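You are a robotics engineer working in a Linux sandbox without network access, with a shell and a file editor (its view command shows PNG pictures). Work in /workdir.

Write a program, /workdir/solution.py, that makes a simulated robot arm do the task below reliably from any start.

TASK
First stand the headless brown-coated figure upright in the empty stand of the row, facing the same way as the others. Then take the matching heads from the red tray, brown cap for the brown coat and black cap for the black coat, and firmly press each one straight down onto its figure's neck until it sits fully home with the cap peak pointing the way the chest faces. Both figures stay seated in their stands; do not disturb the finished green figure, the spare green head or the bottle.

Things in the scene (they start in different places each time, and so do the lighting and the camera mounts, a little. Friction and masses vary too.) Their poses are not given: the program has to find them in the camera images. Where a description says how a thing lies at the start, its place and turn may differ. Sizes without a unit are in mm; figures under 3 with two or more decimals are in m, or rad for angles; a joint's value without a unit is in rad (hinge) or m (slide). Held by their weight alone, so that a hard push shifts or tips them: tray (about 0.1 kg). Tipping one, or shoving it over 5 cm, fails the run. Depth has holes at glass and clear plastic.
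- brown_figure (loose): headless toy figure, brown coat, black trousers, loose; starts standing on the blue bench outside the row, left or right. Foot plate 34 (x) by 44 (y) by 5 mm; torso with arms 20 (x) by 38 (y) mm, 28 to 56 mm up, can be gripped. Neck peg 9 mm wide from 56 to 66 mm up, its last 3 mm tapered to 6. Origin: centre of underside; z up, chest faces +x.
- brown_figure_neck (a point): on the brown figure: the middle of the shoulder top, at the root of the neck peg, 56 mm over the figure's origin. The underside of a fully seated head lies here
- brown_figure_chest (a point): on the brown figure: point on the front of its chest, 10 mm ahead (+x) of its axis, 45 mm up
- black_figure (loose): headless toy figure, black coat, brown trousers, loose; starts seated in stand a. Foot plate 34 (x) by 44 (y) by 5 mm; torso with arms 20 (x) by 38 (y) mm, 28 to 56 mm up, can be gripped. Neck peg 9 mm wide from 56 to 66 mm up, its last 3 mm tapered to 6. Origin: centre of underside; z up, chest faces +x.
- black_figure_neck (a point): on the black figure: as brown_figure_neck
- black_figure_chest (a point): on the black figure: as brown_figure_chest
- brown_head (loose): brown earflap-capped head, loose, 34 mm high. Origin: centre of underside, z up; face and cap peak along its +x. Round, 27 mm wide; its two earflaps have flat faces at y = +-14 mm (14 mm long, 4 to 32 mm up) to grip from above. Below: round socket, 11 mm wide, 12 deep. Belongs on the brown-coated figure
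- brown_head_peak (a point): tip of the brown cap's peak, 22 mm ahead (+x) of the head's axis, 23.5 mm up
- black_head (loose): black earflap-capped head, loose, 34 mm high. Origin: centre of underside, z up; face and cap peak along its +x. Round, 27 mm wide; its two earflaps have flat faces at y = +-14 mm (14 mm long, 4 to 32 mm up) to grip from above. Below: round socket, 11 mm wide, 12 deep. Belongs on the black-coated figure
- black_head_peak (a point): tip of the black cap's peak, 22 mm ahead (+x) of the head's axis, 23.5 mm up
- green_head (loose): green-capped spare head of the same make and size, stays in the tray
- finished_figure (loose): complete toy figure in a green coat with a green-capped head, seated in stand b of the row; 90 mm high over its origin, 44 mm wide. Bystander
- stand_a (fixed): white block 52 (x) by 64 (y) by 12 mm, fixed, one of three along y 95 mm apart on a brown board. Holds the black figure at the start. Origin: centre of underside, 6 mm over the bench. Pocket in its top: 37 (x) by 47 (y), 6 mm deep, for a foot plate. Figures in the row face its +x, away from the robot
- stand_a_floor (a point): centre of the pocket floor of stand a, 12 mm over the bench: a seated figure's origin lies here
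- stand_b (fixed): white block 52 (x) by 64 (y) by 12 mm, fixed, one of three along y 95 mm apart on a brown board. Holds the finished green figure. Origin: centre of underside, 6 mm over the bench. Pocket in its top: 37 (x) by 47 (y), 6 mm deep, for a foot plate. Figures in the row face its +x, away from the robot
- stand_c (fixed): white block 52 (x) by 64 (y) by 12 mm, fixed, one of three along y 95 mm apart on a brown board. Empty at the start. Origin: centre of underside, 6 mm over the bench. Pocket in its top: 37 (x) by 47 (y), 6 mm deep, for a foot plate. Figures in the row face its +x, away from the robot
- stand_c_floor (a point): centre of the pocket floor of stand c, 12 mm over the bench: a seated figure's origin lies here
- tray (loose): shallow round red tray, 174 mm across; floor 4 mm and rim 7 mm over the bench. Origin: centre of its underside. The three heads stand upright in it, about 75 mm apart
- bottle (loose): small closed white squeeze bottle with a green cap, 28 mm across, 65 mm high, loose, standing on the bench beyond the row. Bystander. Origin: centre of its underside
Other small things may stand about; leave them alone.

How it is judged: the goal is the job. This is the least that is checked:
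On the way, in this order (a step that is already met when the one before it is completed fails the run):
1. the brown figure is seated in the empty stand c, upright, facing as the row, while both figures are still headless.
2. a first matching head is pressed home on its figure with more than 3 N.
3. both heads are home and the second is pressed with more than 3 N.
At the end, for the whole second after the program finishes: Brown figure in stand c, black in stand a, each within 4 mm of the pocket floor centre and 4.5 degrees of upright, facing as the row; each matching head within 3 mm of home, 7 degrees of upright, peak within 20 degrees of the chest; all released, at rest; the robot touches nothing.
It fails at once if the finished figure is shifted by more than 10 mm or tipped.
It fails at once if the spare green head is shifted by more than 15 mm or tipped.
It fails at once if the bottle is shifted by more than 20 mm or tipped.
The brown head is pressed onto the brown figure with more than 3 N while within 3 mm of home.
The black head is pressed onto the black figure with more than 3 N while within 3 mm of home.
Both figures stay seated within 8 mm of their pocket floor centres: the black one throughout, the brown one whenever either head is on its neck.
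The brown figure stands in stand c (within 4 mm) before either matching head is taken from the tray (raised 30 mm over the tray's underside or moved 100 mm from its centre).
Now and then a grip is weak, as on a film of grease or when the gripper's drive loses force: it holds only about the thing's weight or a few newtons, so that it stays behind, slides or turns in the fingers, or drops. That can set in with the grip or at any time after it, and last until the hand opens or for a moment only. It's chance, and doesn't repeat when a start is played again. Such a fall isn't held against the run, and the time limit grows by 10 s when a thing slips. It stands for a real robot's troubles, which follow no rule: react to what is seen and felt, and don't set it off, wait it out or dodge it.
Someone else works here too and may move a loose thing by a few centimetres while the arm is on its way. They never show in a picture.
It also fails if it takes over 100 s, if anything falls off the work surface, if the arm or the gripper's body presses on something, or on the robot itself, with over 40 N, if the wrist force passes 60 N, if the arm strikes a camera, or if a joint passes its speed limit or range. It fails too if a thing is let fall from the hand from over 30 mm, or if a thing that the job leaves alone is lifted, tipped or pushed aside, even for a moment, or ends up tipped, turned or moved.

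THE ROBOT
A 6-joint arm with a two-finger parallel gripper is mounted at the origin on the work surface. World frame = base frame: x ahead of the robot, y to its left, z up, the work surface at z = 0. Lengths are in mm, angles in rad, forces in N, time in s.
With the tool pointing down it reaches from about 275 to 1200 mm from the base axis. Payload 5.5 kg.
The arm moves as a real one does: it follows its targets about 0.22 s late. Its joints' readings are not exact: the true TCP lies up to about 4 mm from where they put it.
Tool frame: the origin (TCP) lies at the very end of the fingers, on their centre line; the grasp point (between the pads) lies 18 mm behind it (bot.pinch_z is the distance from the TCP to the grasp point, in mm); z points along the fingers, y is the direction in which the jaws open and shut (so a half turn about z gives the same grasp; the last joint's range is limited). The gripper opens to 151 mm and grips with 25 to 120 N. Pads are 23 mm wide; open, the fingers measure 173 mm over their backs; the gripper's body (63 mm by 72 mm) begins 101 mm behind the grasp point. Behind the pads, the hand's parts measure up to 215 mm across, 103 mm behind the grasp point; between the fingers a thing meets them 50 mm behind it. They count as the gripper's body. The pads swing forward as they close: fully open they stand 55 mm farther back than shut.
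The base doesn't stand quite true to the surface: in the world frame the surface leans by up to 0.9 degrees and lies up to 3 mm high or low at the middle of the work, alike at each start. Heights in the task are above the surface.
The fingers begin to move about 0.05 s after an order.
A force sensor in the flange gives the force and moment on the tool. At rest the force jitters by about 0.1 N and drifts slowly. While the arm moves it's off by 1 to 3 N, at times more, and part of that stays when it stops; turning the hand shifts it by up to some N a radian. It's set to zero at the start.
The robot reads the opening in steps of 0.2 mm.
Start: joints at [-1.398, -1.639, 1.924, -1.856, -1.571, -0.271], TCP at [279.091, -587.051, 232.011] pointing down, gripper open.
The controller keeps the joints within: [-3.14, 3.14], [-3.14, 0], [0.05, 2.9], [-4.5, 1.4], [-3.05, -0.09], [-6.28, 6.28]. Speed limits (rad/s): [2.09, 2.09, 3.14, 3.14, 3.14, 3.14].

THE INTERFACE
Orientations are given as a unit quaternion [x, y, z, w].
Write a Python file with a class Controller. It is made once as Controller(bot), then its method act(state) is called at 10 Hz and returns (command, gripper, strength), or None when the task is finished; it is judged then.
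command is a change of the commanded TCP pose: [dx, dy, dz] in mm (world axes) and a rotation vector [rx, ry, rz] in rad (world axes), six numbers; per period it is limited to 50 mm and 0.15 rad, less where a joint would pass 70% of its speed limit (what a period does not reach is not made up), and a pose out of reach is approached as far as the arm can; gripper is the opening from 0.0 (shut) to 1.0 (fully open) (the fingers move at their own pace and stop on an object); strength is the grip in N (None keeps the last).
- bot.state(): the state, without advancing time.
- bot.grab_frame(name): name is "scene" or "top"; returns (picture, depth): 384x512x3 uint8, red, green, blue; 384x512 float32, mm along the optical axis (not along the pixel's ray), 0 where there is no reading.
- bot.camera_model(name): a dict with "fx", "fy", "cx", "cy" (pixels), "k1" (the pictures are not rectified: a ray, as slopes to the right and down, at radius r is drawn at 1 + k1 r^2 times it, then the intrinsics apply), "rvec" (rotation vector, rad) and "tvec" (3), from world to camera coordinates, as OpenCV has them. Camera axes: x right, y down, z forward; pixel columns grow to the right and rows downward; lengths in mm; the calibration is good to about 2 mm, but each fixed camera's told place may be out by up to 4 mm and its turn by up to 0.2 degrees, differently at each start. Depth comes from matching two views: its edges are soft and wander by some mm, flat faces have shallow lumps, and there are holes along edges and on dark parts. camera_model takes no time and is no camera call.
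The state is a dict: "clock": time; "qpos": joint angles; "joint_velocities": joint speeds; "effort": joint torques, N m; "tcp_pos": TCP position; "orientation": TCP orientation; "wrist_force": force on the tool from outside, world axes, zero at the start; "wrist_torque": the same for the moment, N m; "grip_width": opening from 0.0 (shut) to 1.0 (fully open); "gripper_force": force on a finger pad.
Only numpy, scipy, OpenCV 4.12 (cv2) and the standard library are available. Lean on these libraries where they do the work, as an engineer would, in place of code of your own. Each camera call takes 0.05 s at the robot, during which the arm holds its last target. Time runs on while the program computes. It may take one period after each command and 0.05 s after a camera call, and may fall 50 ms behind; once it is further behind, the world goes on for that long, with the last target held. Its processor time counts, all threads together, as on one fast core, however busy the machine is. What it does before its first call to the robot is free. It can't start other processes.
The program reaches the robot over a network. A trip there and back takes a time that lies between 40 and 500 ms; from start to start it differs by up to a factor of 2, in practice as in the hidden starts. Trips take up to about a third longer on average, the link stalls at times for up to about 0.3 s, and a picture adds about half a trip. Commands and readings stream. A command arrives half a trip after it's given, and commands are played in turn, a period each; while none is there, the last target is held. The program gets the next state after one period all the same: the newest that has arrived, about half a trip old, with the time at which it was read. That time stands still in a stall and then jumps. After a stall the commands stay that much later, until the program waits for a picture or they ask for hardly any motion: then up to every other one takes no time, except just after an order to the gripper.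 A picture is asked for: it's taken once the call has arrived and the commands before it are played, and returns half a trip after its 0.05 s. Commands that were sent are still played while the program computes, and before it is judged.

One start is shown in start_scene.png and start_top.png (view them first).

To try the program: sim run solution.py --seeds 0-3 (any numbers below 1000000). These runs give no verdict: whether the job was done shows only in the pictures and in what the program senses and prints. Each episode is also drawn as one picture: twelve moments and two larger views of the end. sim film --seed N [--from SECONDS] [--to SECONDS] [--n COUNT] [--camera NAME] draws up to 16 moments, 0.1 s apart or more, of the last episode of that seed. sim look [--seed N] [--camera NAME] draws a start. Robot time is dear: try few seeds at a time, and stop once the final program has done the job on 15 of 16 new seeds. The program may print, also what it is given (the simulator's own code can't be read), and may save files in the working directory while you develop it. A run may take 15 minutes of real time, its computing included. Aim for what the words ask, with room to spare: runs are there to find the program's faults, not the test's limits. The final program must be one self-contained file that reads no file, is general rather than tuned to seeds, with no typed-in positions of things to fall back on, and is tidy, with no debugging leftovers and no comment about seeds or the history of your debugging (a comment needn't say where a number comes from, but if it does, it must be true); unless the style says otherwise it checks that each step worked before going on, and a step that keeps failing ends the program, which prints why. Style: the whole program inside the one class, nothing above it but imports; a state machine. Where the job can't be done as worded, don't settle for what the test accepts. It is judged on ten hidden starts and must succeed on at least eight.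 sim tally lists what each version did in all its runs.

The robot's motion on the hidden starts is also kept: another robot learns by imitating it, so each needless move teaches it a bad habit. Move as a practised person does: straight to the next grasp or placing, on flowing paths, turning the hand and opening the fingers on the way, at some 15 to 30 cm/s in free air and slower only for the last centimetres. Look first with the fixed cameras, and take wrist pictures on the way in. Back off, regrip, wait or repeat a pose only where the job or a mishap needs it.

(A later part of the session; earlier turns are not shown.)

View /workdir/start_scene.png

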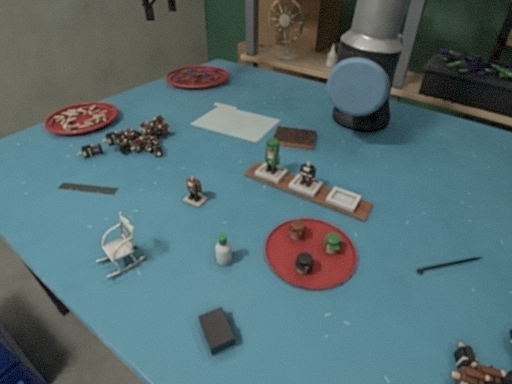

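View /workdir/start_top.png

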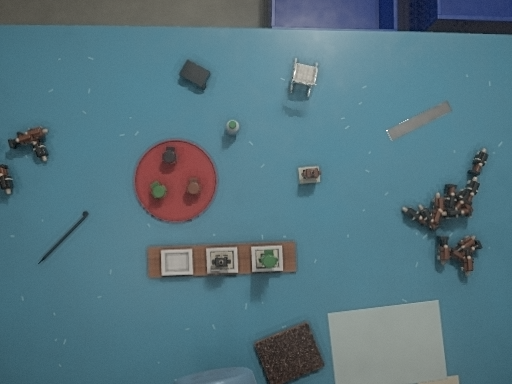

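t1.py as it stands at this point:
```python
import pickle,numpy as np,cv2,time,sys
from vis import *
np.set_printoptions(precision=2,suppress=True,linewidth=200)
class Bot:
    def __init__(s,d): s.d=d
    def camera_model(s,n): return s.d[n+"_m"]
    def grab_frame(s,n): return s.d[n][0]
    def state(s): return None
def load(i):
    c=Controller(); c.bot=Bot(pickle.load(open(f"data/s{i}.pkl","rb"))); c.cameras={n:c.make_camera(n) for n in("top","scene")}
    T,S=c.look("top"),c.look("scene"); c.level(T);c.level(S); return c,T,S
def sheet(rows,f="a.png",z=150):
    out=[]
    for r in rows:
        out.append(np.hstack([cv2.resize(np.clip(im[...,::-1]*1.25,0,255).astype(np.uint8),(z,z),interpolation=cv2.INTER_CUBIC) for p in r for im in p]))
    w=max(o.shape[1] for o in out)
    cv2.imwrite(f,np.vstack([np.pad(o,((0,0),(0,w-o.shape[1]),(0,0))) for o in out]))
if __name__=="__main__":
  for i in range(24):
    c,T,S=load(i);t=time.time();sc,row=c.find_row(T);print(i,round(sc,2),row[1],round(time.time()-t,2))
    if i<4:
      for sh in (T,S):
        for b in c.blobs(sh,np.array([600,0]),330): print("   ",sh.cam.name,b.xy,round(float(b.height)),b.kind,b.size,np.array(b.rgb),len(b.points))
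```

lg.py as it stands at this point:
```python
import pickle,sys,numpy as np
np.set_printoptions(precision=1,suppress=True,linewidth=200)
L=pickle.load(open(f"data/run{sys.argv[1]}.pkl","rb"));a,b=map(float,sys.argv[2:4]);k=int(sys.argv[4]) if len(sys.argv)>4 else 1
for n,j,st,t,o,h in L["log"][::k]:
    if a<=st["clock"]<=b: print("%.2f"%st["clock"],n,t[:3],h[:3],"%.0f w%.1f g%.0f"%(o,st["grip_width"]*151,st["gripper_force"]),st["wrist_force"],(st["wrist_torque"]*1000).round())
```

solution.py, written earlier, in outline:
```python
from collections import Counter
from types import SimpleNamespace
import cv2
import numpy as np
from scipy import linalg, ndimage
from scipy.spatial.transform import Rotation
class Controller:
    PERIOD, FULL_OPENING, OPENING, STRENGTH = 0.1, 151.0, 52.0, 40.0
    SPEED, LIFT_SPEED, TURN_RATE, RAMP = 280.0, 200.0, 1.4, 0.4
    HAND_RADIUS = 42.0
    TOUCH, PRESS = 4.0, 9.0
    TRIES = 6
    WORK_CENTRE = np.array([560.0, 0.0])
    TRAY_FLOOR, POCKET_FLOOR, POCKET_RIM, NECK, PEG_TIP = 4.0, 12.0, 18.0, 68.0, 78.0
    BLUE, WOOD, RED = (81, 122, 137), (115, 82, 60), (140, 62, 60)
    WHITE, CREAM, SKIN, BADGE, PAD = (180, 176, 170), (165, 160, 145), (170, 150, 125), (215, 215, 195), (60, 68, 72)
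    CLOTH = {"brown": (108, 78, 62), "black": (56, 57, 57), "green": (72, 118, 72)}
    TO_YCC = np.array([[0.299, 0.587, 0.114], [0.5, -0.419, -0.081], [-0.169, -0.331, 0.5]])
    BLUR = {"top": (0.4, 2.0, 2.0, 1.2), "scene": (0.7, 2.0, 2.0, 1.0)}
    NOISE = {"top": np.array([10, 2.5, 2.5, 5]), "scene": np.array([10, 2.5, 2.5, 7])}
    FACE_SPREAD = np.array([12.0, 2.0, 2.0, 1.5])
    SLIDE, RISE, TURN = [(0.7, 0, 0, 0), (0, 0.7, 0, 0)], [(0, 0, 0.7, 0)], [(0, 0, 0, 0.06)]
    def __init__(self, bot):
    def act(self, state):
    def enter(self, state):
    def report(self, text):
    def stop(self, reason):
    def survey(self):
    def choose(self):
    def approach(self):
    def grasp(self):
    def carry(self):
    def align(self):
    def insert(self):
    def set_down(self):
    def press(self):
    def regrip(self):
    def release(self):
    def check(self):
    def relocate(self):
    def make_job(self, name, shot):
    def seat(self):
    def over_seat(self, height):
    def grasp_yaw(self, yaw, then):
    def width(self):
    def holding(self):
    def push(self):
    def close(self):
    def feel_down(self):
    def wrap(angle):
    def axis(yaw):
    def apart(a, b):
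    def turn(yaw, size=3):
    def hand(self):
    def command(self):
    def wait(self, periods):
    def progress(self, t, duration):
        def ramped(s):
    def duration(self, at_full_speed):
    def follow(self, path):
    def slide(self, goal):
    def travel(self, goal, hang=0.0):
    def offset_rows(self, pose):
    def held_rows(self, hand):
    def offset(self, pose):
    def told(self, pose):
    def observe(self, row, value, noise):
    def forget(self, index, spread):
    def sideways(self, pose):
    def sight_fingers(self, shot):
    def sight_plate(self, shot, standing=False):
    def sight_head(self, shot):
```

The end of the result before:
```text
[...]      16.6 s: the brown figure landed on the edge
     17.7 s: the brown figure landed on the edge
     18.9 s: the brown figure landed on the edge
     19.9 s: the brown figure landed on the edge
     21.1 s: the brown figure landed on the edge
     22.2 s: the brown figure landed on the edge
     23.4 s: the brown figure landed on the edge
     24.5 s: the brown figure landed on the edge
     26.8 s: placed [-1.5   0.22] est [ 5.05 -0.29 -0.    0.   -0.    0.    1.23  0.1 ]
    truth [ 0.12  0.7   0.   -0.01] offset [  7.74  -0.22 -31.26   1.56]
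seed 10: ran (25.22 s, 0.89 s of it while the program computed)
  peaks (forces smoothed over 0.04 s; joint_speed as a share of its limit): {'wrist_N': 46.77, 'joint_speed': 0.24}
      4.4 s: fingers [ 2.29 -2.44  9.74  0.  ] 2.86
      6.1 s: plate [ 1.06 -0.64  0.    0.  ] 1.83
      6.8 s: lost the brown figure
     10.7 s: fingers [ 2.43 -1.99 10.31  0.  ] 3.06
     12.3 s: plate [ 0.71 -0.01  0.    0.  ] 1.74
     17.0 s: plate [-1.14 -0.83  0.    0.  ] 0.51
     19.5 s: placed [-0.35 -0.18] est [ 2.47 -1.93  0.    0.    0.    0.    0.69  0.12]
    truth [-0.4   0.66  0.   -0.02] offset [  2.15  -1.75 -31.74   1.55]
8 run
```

```bash
cd /workdir; cat > ev.py <<'E'
import pickle,sys,numpy as np,cv2,copy
from types import SimpleNamespace as NS
from solution import Controller
from t1 import sheet
np.set_printoptions(precision=1,suppress=True,linewidth=200)
def get(seed):
    L=pickle.load(open(f"data/run{seed}.pkl","rb"))
    c=Controller.__new__(Controller);c.bot=NS(camera_model=lambda n:L["models"][n])
    c.cameras={n:c.make_camera(n) for n in("top","scene")}
    for n,(r,p) in L["cams"].items(): c.cameras[n].rot,c.cameras[n].pos=r,p
    c.bench_rot,c.bench_shift=L["bench"];c.things=L["things"];c.target=None;S=[]
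    for st,job,n,rgb,d,now in L["shots"]:
        c.now=now;S.append(NS(state=st,cam=c.cameras[n],rgb=np.float32(rgb),depth=d,hand=c.hand(),w=now["grip_width"]*151,now=now))
    return c,L,S
if __name__=="__main__":
  R={};rows=[]
  for seed in range(3,11):
    c,L,S=get(seed);rel=L["rel"];T=L["truth"];r=[]
    A=[s for s in S if s.state=="align" and s.cam.name=="scene"]
    for k,s in enumerate(A):
        p=np.r_[T[:2]+s.hand[:2]-rel[:2],s.hand[2]-rel[2]+12.3,c.things["brown stand"].pose[3]]
        u=s.cam.pos-p[:3];u=np.r_[u[:2]/np.hypot(*u[:2]),0,0];l=np.array([-u[1],u[0],0,0])
        fing=(c.pad_shape(s.w),np.r_[p[:2],s.hand[2]+4,s.hand[3]])
        for gr in(2,0):
          F=c.figure_shape("brown");F[0].layer=gr
          for heed in((1,1,1,1),(1,1,1,.5),(1,0,0,0),(0,1,1,0),(0,0,0,1)):
            x=c.fit(s,F,[p-3*u,p+3*u],c.SLIDE,[fing],S[1],below=8,heed=heed,rounds=8)[0]
            R.setdefault((k,gr,heed),[]).append([(x.pose-p)@u,(x.pose-p)@l])
        x=c.fit(s,F,[p],c.SLIDE,[fing],S[1],below=8,rounds=0)[0];r.append(x.pic)
    rows.append(r)
  for k,v in R.items(): v=np.array(v);print(k,v.mean(0),v.std(0),v[:,0])
  sheet(rows,z=230)
E
OMP_NUM_THREADS=1 python3 ev.py; python3 lg.py 10 5.3 8.5; python3 - <<'E'
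import pickle,numpy as np
np.set_printoptions(precision=2,suppress=True)
for s in (2,3,8,9):
    L=pickle.load(open(f"/workdir/data/run{s}.pkl","rb"))
    print([ (f[0],f[7]) for f in L["fits"] if len(f[6][0])==10 and len(f[6][2])==3 and f[0] in("survey","relocate")])
E
```

View /workdir/a.png

```text
(0, 2, (1, 1, 1, 1)) [ 0.1 -0.2] [0.6 0.7] [ 0.4  0.8 -1.  -0.1  0.7 -0.5  0.7  0.1]
(0, 2, (1, 1, 1, 0.5)) [-0.2 -0.3] [0.5 0.6] [-0.5  0.2 -1.1  0.1  0.5 -0.9 -0.1  0.2]
(0, 2, (1, 0, 0, 0)) [-0.  -0.3] [0.8 0.6] [-1.4  0.7 -0.7  0.8 -0.8  0.2  0.8  0.3]
(0, 2, (0, 1, 1, 0)) [-2.3 -0.6] [2.6 1.2] [ 0.3 -1.4 -1.9 -1.2  1.  -6.7 -2.5 -6.2]
(0, 2, (0, 0, 0, 1)) [ 1.4 -0.1] [1.2 0.7] [ 2.6  2.4 -0.1  0.8  3.2 -0.2  0.9  1.4]
(0, 0, (1, 1, 1, 1)) [ 0.2 -0.2] [0.7 0.6] [-0.3  0.9 -1.2  0.2  0.9 -0.1  0.1  0.9]
(0, 0, (1, 1, 1, 0.5)) [-0.1 -0.3] [0.6 0.6] [-0.6  0.7 -1.2 -0.1  0.5 -0.3  0.   0.4]
(0, 0, (1, 0, 0, 0)) [ 0.2 -0.3] [1.3 0.6] [-1.4  1.9 -1.4  1.2 -1.4  0.2  0.7  2. ]
(0, 0, (0, 1, 1, 0)) [-2.1 -0.6] [2.9 1.3] [-0.3 -1.1 -1.3 -0.7  0.9 -7.6 -0.2 -6.3]
(0, 0, (0, 0, 0, 1)) [ 1.4 -0.1] [1.2 0.7] [ 2.6  2.4 -0.1  0.8  3.2 -0.2  0.9  1.4]
(1, 2, (1, 1, 1, 1)) [-1.   0.1] [0.9 0.5] [-1.  -0.6 -2.7 -1.6 -0.4 -1.8  0.3 -0.3]
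(1, 2, (1, 1, 1, 0.5)) [-1.6  0.1] [0.6 0.5] [-1.8 -1.4 -2.4 -1.6 -1.2 -2.6 -0.5 -1.2]
(1, 2, (1, 0, 0, 0)) [-0.7 -0.1] [0.8 0.8] [-2.2  0.4 -0.9 -0.3 -1.1 -0.1 -1.4 -0.2]
(1, 2, (0, 1, 1, 0)) [-3.9  0.7] [2.8 1.4] [-0.2 -4.9 -1.4 -2.3 -1.4 -8.  -6.  -7.4]
(1, 2, (0, 0, 0, 1)) [0.6 0.2] [1.5 0.8] [ 1.9  1.5 -2.6 -0.   1.9 -0.6  0.8  1.6]
(1, 0, (1, 1, 1, 1)) [-1.2  0. ] [0.9 0.5] [-0.2 -0.8 -3.1 -1.3 -0.9 -1.8 -0.6 -0.6]
(1, 0, (1, 1, 1, 0.5)) [-1.6  0. ] [0.5 0.5] [-1.2 -1.1 -2.4 -1.7 -1.1 -2.4 -1.6 -1.2]
(1, 0, (1, 0, 0, 0)) [-0.7 -0.3] [1.6 0.8] [-2.1  1.6 -1.3 -0.8 -2.9  2.  -1.6 -1. ]
(1, 0, (0, 1, 1, 0)) [-3.5  0.5] [3.4 1.3] [ -0.7  -2.7  -2.9  -1.6  -1.2  -6.3  -1.2 -11.2]
(1, 0, (0, 0, 0, 1)) [0.6 0.2] [1.5 0.8] [ 1.9  1.5 -2.6 -0.   1.9 -0.6  0.8  1.6]
(2, 2, (1, 1, 1, 1)) [-0.7  0.1] [1.  0.6] [-0.1 -1.4 -3.   0.3  0.   0.  -0.3 -1.2]
(2, 2, (1, 1, 1, 0.5)) [-1.3  0.1] [1.  0.6] [-0.4 -1.5 -2.8 -0.4 -0.6 -2.2 -0.1 -2.6]
(2, 2, (1, 0, 0, 0)) [-0.7 -0.3] [1.1 0.9] [-1.6 -1.2 -2.3  0.4 -1.6  0.7 -0.8  0.4]
(2, 2, (0, 1, 1, 0)) [-3.6  0.9] [3.3 0.9] [ -0.8  -3.9 -11.3  -0.1  -2.2  -4.   -1.7  -4.5]
(2, 2, (0, 0, 0, 1)) [0.4 0.4] [1.3 0.7] [ 1.4 -0.4 -2.6  1.2  2.   0.8  0.6  0.1]
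(2, 0, (1, 1, 1, 1)) [-0.7  0.1] [1.2 0.5] [ 0.2 -1.1 -3.3  0.6 -0.3  0.  -0.4 -1.4]
(2, 0, (1, 1, 1, 0.5)) [-1.   0.1] [0.9 0.5] [-0.7 -0.9 -2.4  0.5 -1.5 -1.  -0.  -1.8]
(2, 0, (1, 0, 0, 0)) [-1.2 -0.4] [1.  0.8] [-1.7 -1.1 -2.8 -0.3 -2.7 -0.2 -0.4 -0.5]
(2, 0, (0, 1, 1, 0)) [-2.1  0.4] [1.9 0.9] [-0.9 -2.5 -2.8 -0.  -0.5 -4.6 -0.2 -5.1]
(2, 0, (0, 0, 0, 1)) [0.4 0.4] [1.3 0.7] [ 1.4 -0.4 -2.6  1.2  2.   0.8  0.6  0.1]
5.37 grasp [604.5 -70.2  31. ] [604.5 -70.2  38.4] 0 w52.0 g0 [-0.  -0.6 -1.4] [46. -1. 29.]
5.47 grasp [604.5 -70.2  31. ] [604.4 -70.2  34. ] 0 w52.0 g0 [-0.3 -0.9 -0.2] [39. 23. 22.]
5.54 grasp [604.5 -70.2  31. ] [604.4 -70.2  32.5] 0 w48.1 g0 [-0.7 -0.8 -0.3] [41.  5. 26.]
5.54 grasp [604.5 -70.2  31. ] [604.4 -70.2  32.5] 0 w48.1 g0 [-0.7 -0.8 -0.3] [41.  5. 26.]
5.77 grasp [604.5 -70.2  31. ] [605.  -70.4  31.6] 0 w18.0 g42 [-0.6 -0.   5.7] [ 161. -202.   28.]
5.87 carry [604.5 -70.2  32.1] [604.6 -70.2  31.1] 0 w18.0 g42 [-2.7  0.6  8.4] [413. 627.  21.]
6.21 carry [604.5 -70.2  38.8] [604.6 -70.2  31. ] 0 w20.0 g1 [-0.3 -0.5  0. ] [ 52. -38.  16.]
6.31 carry [603.4 -70.8  52.1] [604.5 -70.2  31.1] 0 w20.0 g1 [-0.6 -0.8 -0.4] [ 45. -23.  25.]
6.41 carry [596.2 -74.8  67.5] [604.4 -70.1  31.6] 0 w20.0 g1 [-0.5 -0.4 -0.5] [43. -5. 14.]
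6.51 carry [580.3 -83.5  78.8] [604.3 -70.2  34.8] 0 w20.0 g1 [ 0.1 -1.  -1.4] [ 68. -35.  37.]
6.62 carry [558.  -95.9  83.2] [603.5 -70.6  43.5] 0 w20.0 g1 [ 0.1  0.  -1.4] [ 117. -135.   34.]
6.72 carry [ 534.1 -109.1   83.6] [599.8 -73.   55.5] 0 w19.6 g0 [1.8 0.1 0.7] [ 169. -205.   13.]
6.82 relocate [ 510.2 -122.3   83.6] [590.3 -78.6  67.7] 52 w2.3 g0 [1.  0.5 0.9] [ 156. -256.    6.]
6.91 relocate [ 510.2 -122.3   83.6] [575.8 -86.9  76. ] 52 w0.0 g0 [0.3 0.3 1.5] [ 128. -132.   15.]
7.01 relocate [ 510.2 -122.3   84.3] [555.7 -98.4  80.9] 52 w7.7 g0 [ 0.2  0.4 -0.2] [ 79. -58.  18.]
7.11 relocate [ 510.2 -122.3   88.7] [ 534.  -110.3   82.9] 52 w23.7 g0 [-1.8 -1.  -1.3] [-185.  349.  -16.]
7.21 relocate [ 510.2 -122.3   96.8] [ 520.2 -117.4   83.4] 52 w39.7 g0 [-0.8 -1.6 -0.5] [-113.  292.  -23.]
7.31 relocate [ 510.2 -122.3  104.8] [ 514.1 -120.4   83.7] 52 w51.9 g0 [ 0.1 -0.2  0.3] [-27. 149. -31.]
7.41 relocate [ 510.2 -122.3  109.2] [ 511.6 -121.5   84.8] 52 w52.0 g0 [-0.5  0.3  0. ] [12. 63. -8.]
7.52 relocate [ 510.2 -122.3  110. ] [ 510.6 -121.9   88.6] 52 w52.0 g0 [-0.7 -0.4  0.2] [21. 15. 25.]
7.61 relocate [ 510.2 -122.3  111.1] [ 510.3 -122.1   94.1] 52 w52.0 g0 [-0.5  0.6 -0.5] [ 4. -7. -5.]
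7.71 relocate [ 510.2 -122.3  117.5] [ 510.3 -122.3  100.7] 52 w52.0 g0 [-0.1 -0.2  0.2] [16.  3. -9.]
7.81 relocate [ 509.9 -124.4  129.4] [ 510.4 -122.3  105.7] 52 w52.0 g0 [ 0.2  0.7 -0.3] [  5. -28. -21.]
7.91 relocate [ 508.6 -134.3  141.5] [ 510.3 -122.3  108.5] 52 w52.0 g0 [-0.8 -0.1  0.1] [21. -5. -2.]
8.00 relocate [ 506.2 -152.1  148.6] [ 510.2 -122.2  110.8] 52 w52.0 g0 [-0.7 -0.6 -1. ] [35.  9.  4.]
8.11 relocate [ 503.6 -171.9  150. ] [ 510.  -122.6  116.4] 52 w52.0 g0 [-0.9  1.4 -0.9] [ 49. -20.  -9.]
8.20 relocate [ 501.6 -186.2  150. ] [ 509.8 -124.9  124.5] 52 w52.0 g0 [-1.   2.  -0.5] [156. -20.   0.]
8.31 relocate [ 500.9 -191.8  150. ] [ 509.  -133.2  135.4] 52 w52.0 g0 [0.  1.3 2.5] [223.  11. -14.]
8.41 relocate [ 500.8 -192.3  150. ] [ 507.4 -146.8  143.1] 52 w52.0 g0 [-1.4  1.5  1. ] [127.   2. -17.]
[('survey', array([524.71,  48.12,   0.  ,  -2.6 ])), ('relocate', array([541.26,  39.03,   0.  ,  -2.61]))]
[('survey', array([624.32, -69.79,   0.  ,  -2.71])), ('relocate', array([611.53, -48.73,   0.  ,  -2.73]))]
[('survey', array([523.87, 165.54,   0.  ,   2.54])), ('relocate', array([533.08, 178.74,   0.  ,   2.54]))]
[('survey', array([561.13, -54.82,   0.  ,  -2.82])), ('relocate', array([542.03, -65.78,   0.  ,  -2.83]))]
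```

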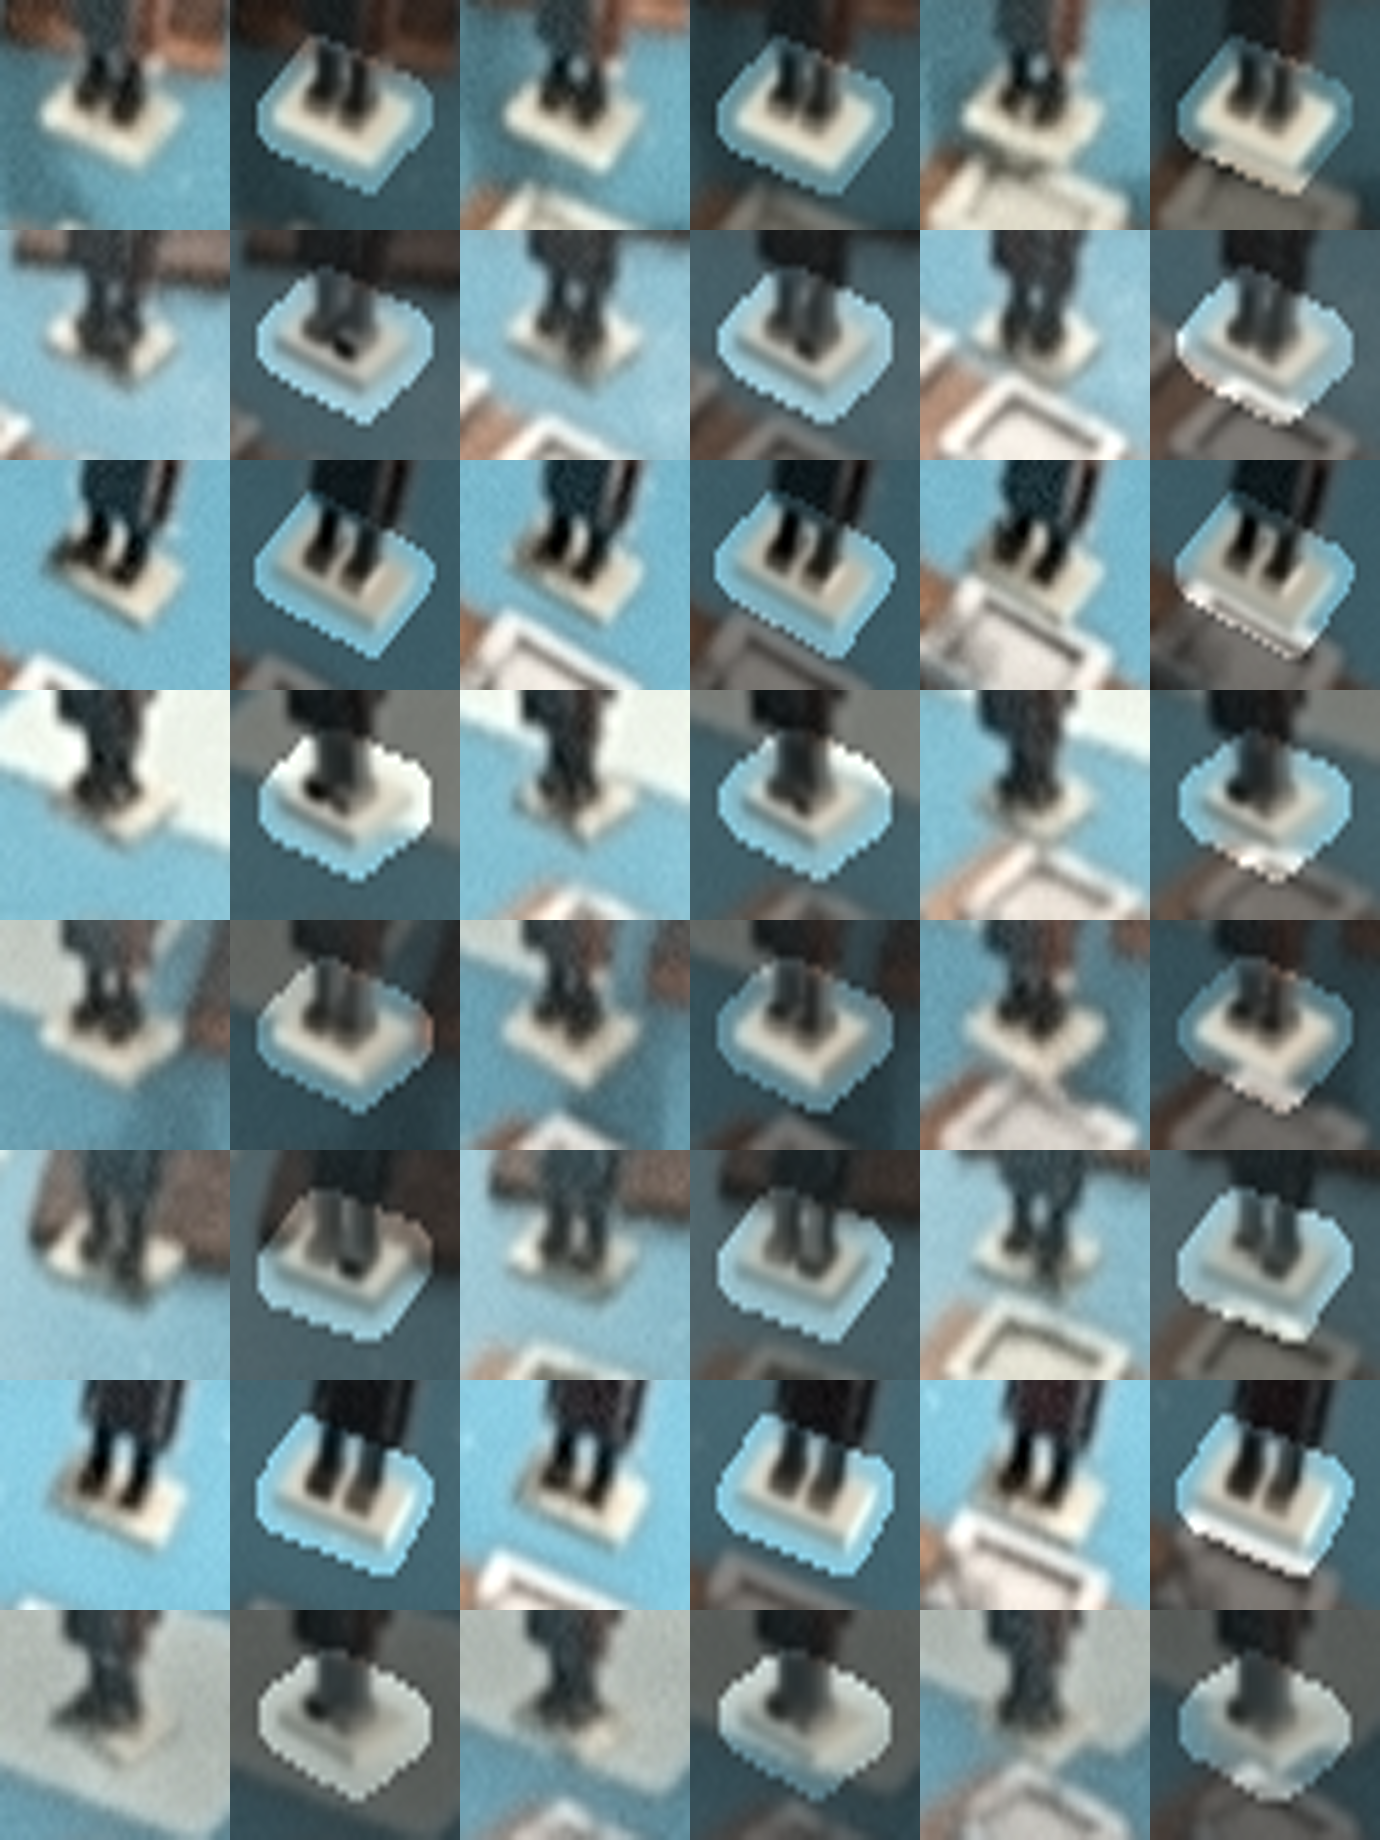

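```bash
cd /workdir; cat > ev2.py <<'E'
from ev import *
np.set_printoptions(precision=2)
for seed in (3,5,6,9):
    c,L,S=get(seed)
    lg=L["log"];t=np.array([l[2]["clock"] for l in lg])
    for s in S:
        if s.state in("align","approach") and s.cam.name=="scene":
            i=np.searchsorted(t,s.now["clock"]-1e-6)
            print(seed,s.state,round(s.now["clock"],2),s.hand[2].round(2),"target",lg[i-1][3][2].round(2),[(round(t[j],2),float(lg[j][5][2].round(1))) for j in range(i-3,i+3)],np.abs(s.now["joint_velocities"]).max().round(4))
# wrist cap in the top camera
ims=[]
for seed in range(3,11):
    c,L,S=get(seed);s=[s for s in S if s.state=="align" and s.cam.name=="top"][0]
    P=c.cloud(s);off=L["truth"][:2]-L["rel"][:2]
    m=(np.linalg.norm(P[...,:2]-s.hand[:2],axis=2)<70)&(P[...,2]>s.hand[2]+400)
    zc=np.median(P[m&(np.linalg.norm(P[...,:2]-s.hand[:2],axis=2)<20),2])
    cb=s.rgb@c.TO_YCC[2]
    g=np.dstack(np.meshgrid(*[np.arange(-70,70.1,.5)]*2,indexing="ij"))
    im=cv2.remap(s.rgb,np.float32(c.project(s.cam,np.dstack([g+s.hand[:2],np.full(g.shape[:2],zc-8)]))),None,cv2.INTER_CUBIC);ims.append(im)
    print(seed,zc-s.hand[2],off)
sheet([[ims[:4]],[ims[4:]]],z=400)
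E
OMP_NUM_THREADS=1 python3 ev2.py; python3 lg.py 10 15 20 | awk '{print}' | cut -c1-150 | sed -n '20,50p'
```

```text
3 approach 4.51 100.0 target 98.0 [(np.float64(4.12), 137.4), (np.float64(4.22), 120.8), (np.float64(4.32), 100.0), (np.float64(4.6), 98.8), (np.float64(4.7), 98.3), (np.float64(4.8), 98.1)] 0.044
3 approach 8.13 99.88 target 97.35 [(np.float64(7.72), 133.1), (np.float64(7.81), 122.5), (np.float64(7.92), 99.9), (np.float64(8.24), 98.6), (np.float64(8.33), 98.2), (np.float64(8.44), 97.6)] 0.0414
3 align 12.31 116.36 target 115.73 [(np.float64(11.87), 107.2), (np.float64(11.97), 112.2), (np.float64(12.08), 116.4), (np.float64(12.4), 116.5), (np.float64(12.52), 116.5), (np.float64(12.61), 116.1)] 0.0052
3 align 13.28 99.69 target 98.78 [(np.float64(12.91), 105.1), (np.float64(12.99), 102.4), (np.float64(13.11), 99.5), (np.float64(13.57), 99.5), (np.float64(13.66), 99.5), (np.float64(13.77), 99.1)] 0.0053
3 align 14.35 83.91 target 82.98 [(np.float64(13.97), 93.2), (np.float64(14.07), 88.8), (np.float64(14.17), 83.9), (np.float64(14.46), 83.7), (np.float64(14.55), 83.6), (np.float64(14.65), 83.2)] 0.0092
5 approach 5.11 99.95 target 97.35 [(np.float64(4.72), 136.7), (np.float64(4.82), 120.3), (np.float64(4.92), 100.0), (np.float64(5.21), 98.7), (np.float64(5.31), 98.2), (np.float64(5.41), 97.6)] 0.0421
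5 align 9.18 116.36 target 115.72 [(np.float64(8.79), 110.1), (np.float64(8.89), 113.8), (np.float64(8.99), 116.4), (np.float64(9.28), 116.5), (np.float64(9.38), 116.5), (np.float64(9.48), 116.1)] 0.0038
5 align 10.18 99.66 target 98.77 [(np.float64(9.78), 105.1), (np.float64(9.88), 102.0), (np.float64(9.98), 99.5), (np.float64(10.46), 99.5), (np.float64(10.56), 99.5), (np.float64(10.66), 99.0)] 0.0054
5 align 11.24 83.91 target 82.97 [(np.float64(10.86), 93.1), (np.float64(10.96), 88.8), (np.float64(11.05), 83.9), (np.float64(11.34), 83.7), (np.float64(11.44), 83.6), (np.float64(11.53), 83.3)] 0.0111
6 approach 4.86 99.88 target 97.35 [(np.float64(4.44), 142.3), (np.float64(4.54), 124.7), (np.float64(4.64), 99.9), (np.float64(4.96), 98.7), (np.float64(5.06), 98.3), (np.float64(5.17), 97.8)] 0.0457
6 align 10.37 116.36 target 115.71 [(np.float64(9.94), 108.7), (np.float64(10.04), 113.1), (np.float64(10.13), 116.4), (np.float64(10.48), 116.5), (np.float64(10.57), 116.5), (np.float64(10.67), 116.3)] 0.0048
6 align 11.4 99.64 target 98.76 [(np.float64(10.98), 106.4), (np.float64(11.08), 102.7), (np.float64(11.18), 99.5), (np.float64(11.72), 99.5), (np.float64(11.82), 99.5), (np.float64(11.92), 99.3)] 0.0036
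6 align 12.63 83.64 target 82.96 [(np.float64(12.11), 94.7), (np.float64(12.2), 90.6), (np.float64(12.22), 83.6), (np.float64(12.74), 83.6), (np.float64(12.84), 83.5), (np.float64(12.95), 83.3)] 0.0039
9 approach 4.52 99.92 target 98.0 [(np.float64(4.12), 138.7), (np.float64(4.21), 123.3), (np.float64(4.31), 99.9), (np.float64(4.62), 98.7), (np.float64(4.72), 98.3), (np.float64(4.82), 98.1)] 0.047
9 approach 7.92 99.51 target 97.35 [(np.float64(7.49), 132.0), (np.float64(7.59), 120.0), (np.float64(7.69), 99.5), (np.float64(8.01), 98.6), (np.float64(8.1), 98.2), (np.float64(8.2), 97.8)] 0.0367
9 align 12.81 116.36 target 115.71 [(np.float64(12.38), 109.2), (np.float64(12.48), 113.3), (np.float64(12.58), 116.4), (np.float64(12.9), 116.4), (np.float64(13.01), 116.5), (np.float64(13.1), 116.2)] 0.0041
9 align 13.8 99.65 target 98.76 [(np.float64(13.4), 105.8), (np.float64(13.5), 102.3), (np.float64(13.6), 99.5), (np.float64(14.1), 99.5), (np.float64(14.2), 99.5), (np.float64(14.3), 99.1)] 0.0032
9 align 14.89 83.9 target 82.95 [(np.float64(14.5), 93.6), (np.float64(14.6), 89.1), (np.float64(14.7), 83.9), (np.float64(15.0), 83.6), (np.float64(15.1), 83.5), (np.float64(15.2), 83.3)] 0.0118
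3 454.9359697064143 [ 3.9  -2.43]
4 453.6773248422868 [-0.15 -0.95]
5 454.0093999242537 [2.72 1.52]
6 454.69147278243673 [ 0.95 -4.22]
7 453.58208806948227 [ 1.3 -2.5]
8 453.6476736115793 [ 3.82 -6.03]
9 453.626012276166 [ 7.74 -0.22]
10 453.3647422849998 [ 2.15 -1.75]
17.48 insert [ 423.3 -171.    52.6] [ 423.3 -171.2   77.3] 0 w18.0 g41 [0.7 0.6 0.3] [ 23.  19. -15.]
17.57 insert [ 423.3 -171.    52. ] [ 423.4 -171.2   70.7] 0 w18.0 g41 [ 1.4  1.  -0.5] [ 19.  26. -40.]
17.68 insert [ 423.3 -171.    52. ] [ 423.4 -171.1   63.5] 0 w18.0 g41 [-1.4  0.3 -1.3] [ 29.  19. -16.]
17.78 insert [ 423.3 -171.    52. ] [ 423.3 -171.    57.4] 0 w18.0 g41 [ 0.2  1.6 -0.7] [ 10.  23. -39.]
17.88 insert [ 423.3 -171.    51.7] [ 423.2 -170.9   54.5] 0 w18.0 g41 [ 0.4  0.9 -0.7] [ 34.  27. -23.]
17.98 insert [ 423.3 -171.    50.5] [ 423.3 -171.    52.9] 0 w18.0 g41 [0.4 0.2 0.2] [44. 23. -6.]
18.07 insert [ 423.3 -171.    49.6] [ 423.3 -171.    52.4] 0 w18.0 g41 [-0.2  0.6 -0.2] [ 27.  23. -17.]
18.18 insert [ 423.3 -171.    49.1] [ 423.3 -171.    51.9] 0 w18.0 g41 [-0.   0.6 -0.1] [ 31.  17. -17.]
18.27 insert [ 423.3 -171.    48.5] [ 423.3 -171.    51.3] 0 w18.0 g41 [ 0.4  0.9 -0.3] [ 22.  25. -42.]
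18.37 insert [ 423.3 -171.    48.3] [ 423.3 -171.    50.5] 0 w18.0 g41 [0.4 0.9 0.3] [ 27.  34. -33.]
18.48 insert [ 423.3 -171.    48.3] [ 423.3 -171.    49.6] 0 w18.0 g41 [-0.2  0.9 -0.3] [ 13.  18. -29.]
18.57 insert [ 423.3 -171.    47.9] [ 423.3 -171.    49.1] 0 w18.0 g41 [-1.4  0.6 -0.6] [ 27. 415.  -9.]
18.68 insert [ 423.3 -171.    46.7] [ 423.2 -171.    48.6] 0 w18.0 g41 [-0.8  0.6 -0.3] [ 44. 359.  -3.]
18.77 insert [ 423.3 -171.    45.6] [ 423.2 -171.    48.4] 0 w18.0 g41 [-1.1  0.6 -0.2] [ 52. 395.  -7.]
18.88 insert [ 423.3 -171.    45.3] [ 423.2 -171.    48.1] 0 w18.0 g41 [-1.   0.9  0.3] [ 59. 457.   3.]
18.98 insert [ 423.3 -171.    44.6] [ 423.2 -171.    47.4] 0 w18.0 g41 [-1.5  0.9 -0.1] [ 56. 496.   2.]
19.07 insert [ 423.3 -171.    43.8] [ 423.2 -171.    46.6] 0 w18.0 g41 [-1.2  1.1  0.5] [ 65. 496.  -2.]
19.18 insert [ 423.3 -171.    43. ] [ 423.2 -171.    45.8] 0 w18.0 g41 [-1.4  0.8  0. ] [ 51. 488.  -6.]
19.27 insert [ 423.3 -171.    42.4] [ 423.2 -171.    45.2] 0 w18.0 g41 [-1.   1.4  0.1] [ 53. 531. -23.]
19.38 insert [ 423.3 -171.    42.3] [ 423.2 -171.    44.5] 0 w18.0 g41 [-0.8  0.8 -0.1] [ 59. 537.   1.]
19.48 set_down [ 423.3 -171.    42.3] [ 423.2 -171.    43.7] 0 w18.0 g42 [-2.1  4.   9.2] [1085. 1017.   -8.]
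19.57 release [ 423.3 -171.    43.9] [ 423.5 -171.2   43.6] 0 w18.0 g45 [-11.8  10.5  30.2] [3687. 5008.   86.]
19.67 release [ 423.3 -171.    43.9] [ 423.6 -171.4   43.5] 0 w18.0 g47 [-16.9  14.7  40.2] [5180. 6907.   93.]
19.77 release [ 423.3 -171.    43.9] [ 423.6 -171.4   43.5] 0 w18.0 g47 [-16.9  14.4  39. ] [4957. 6937.  136.]
19.88 release [ 423.3 -171.    43.9] [ 423.4 -171.3   43.7] 0 w18.0 g43 [-8.   5.  14.5] [1405. 3155.  183.]
19.98 release [ 423.3 -171.    43.9] [ 423.3 -171.2   43.7] 0 w18.0 g42 [-3.5  0.3  3.6] [ -99. 1346.   37.]
```

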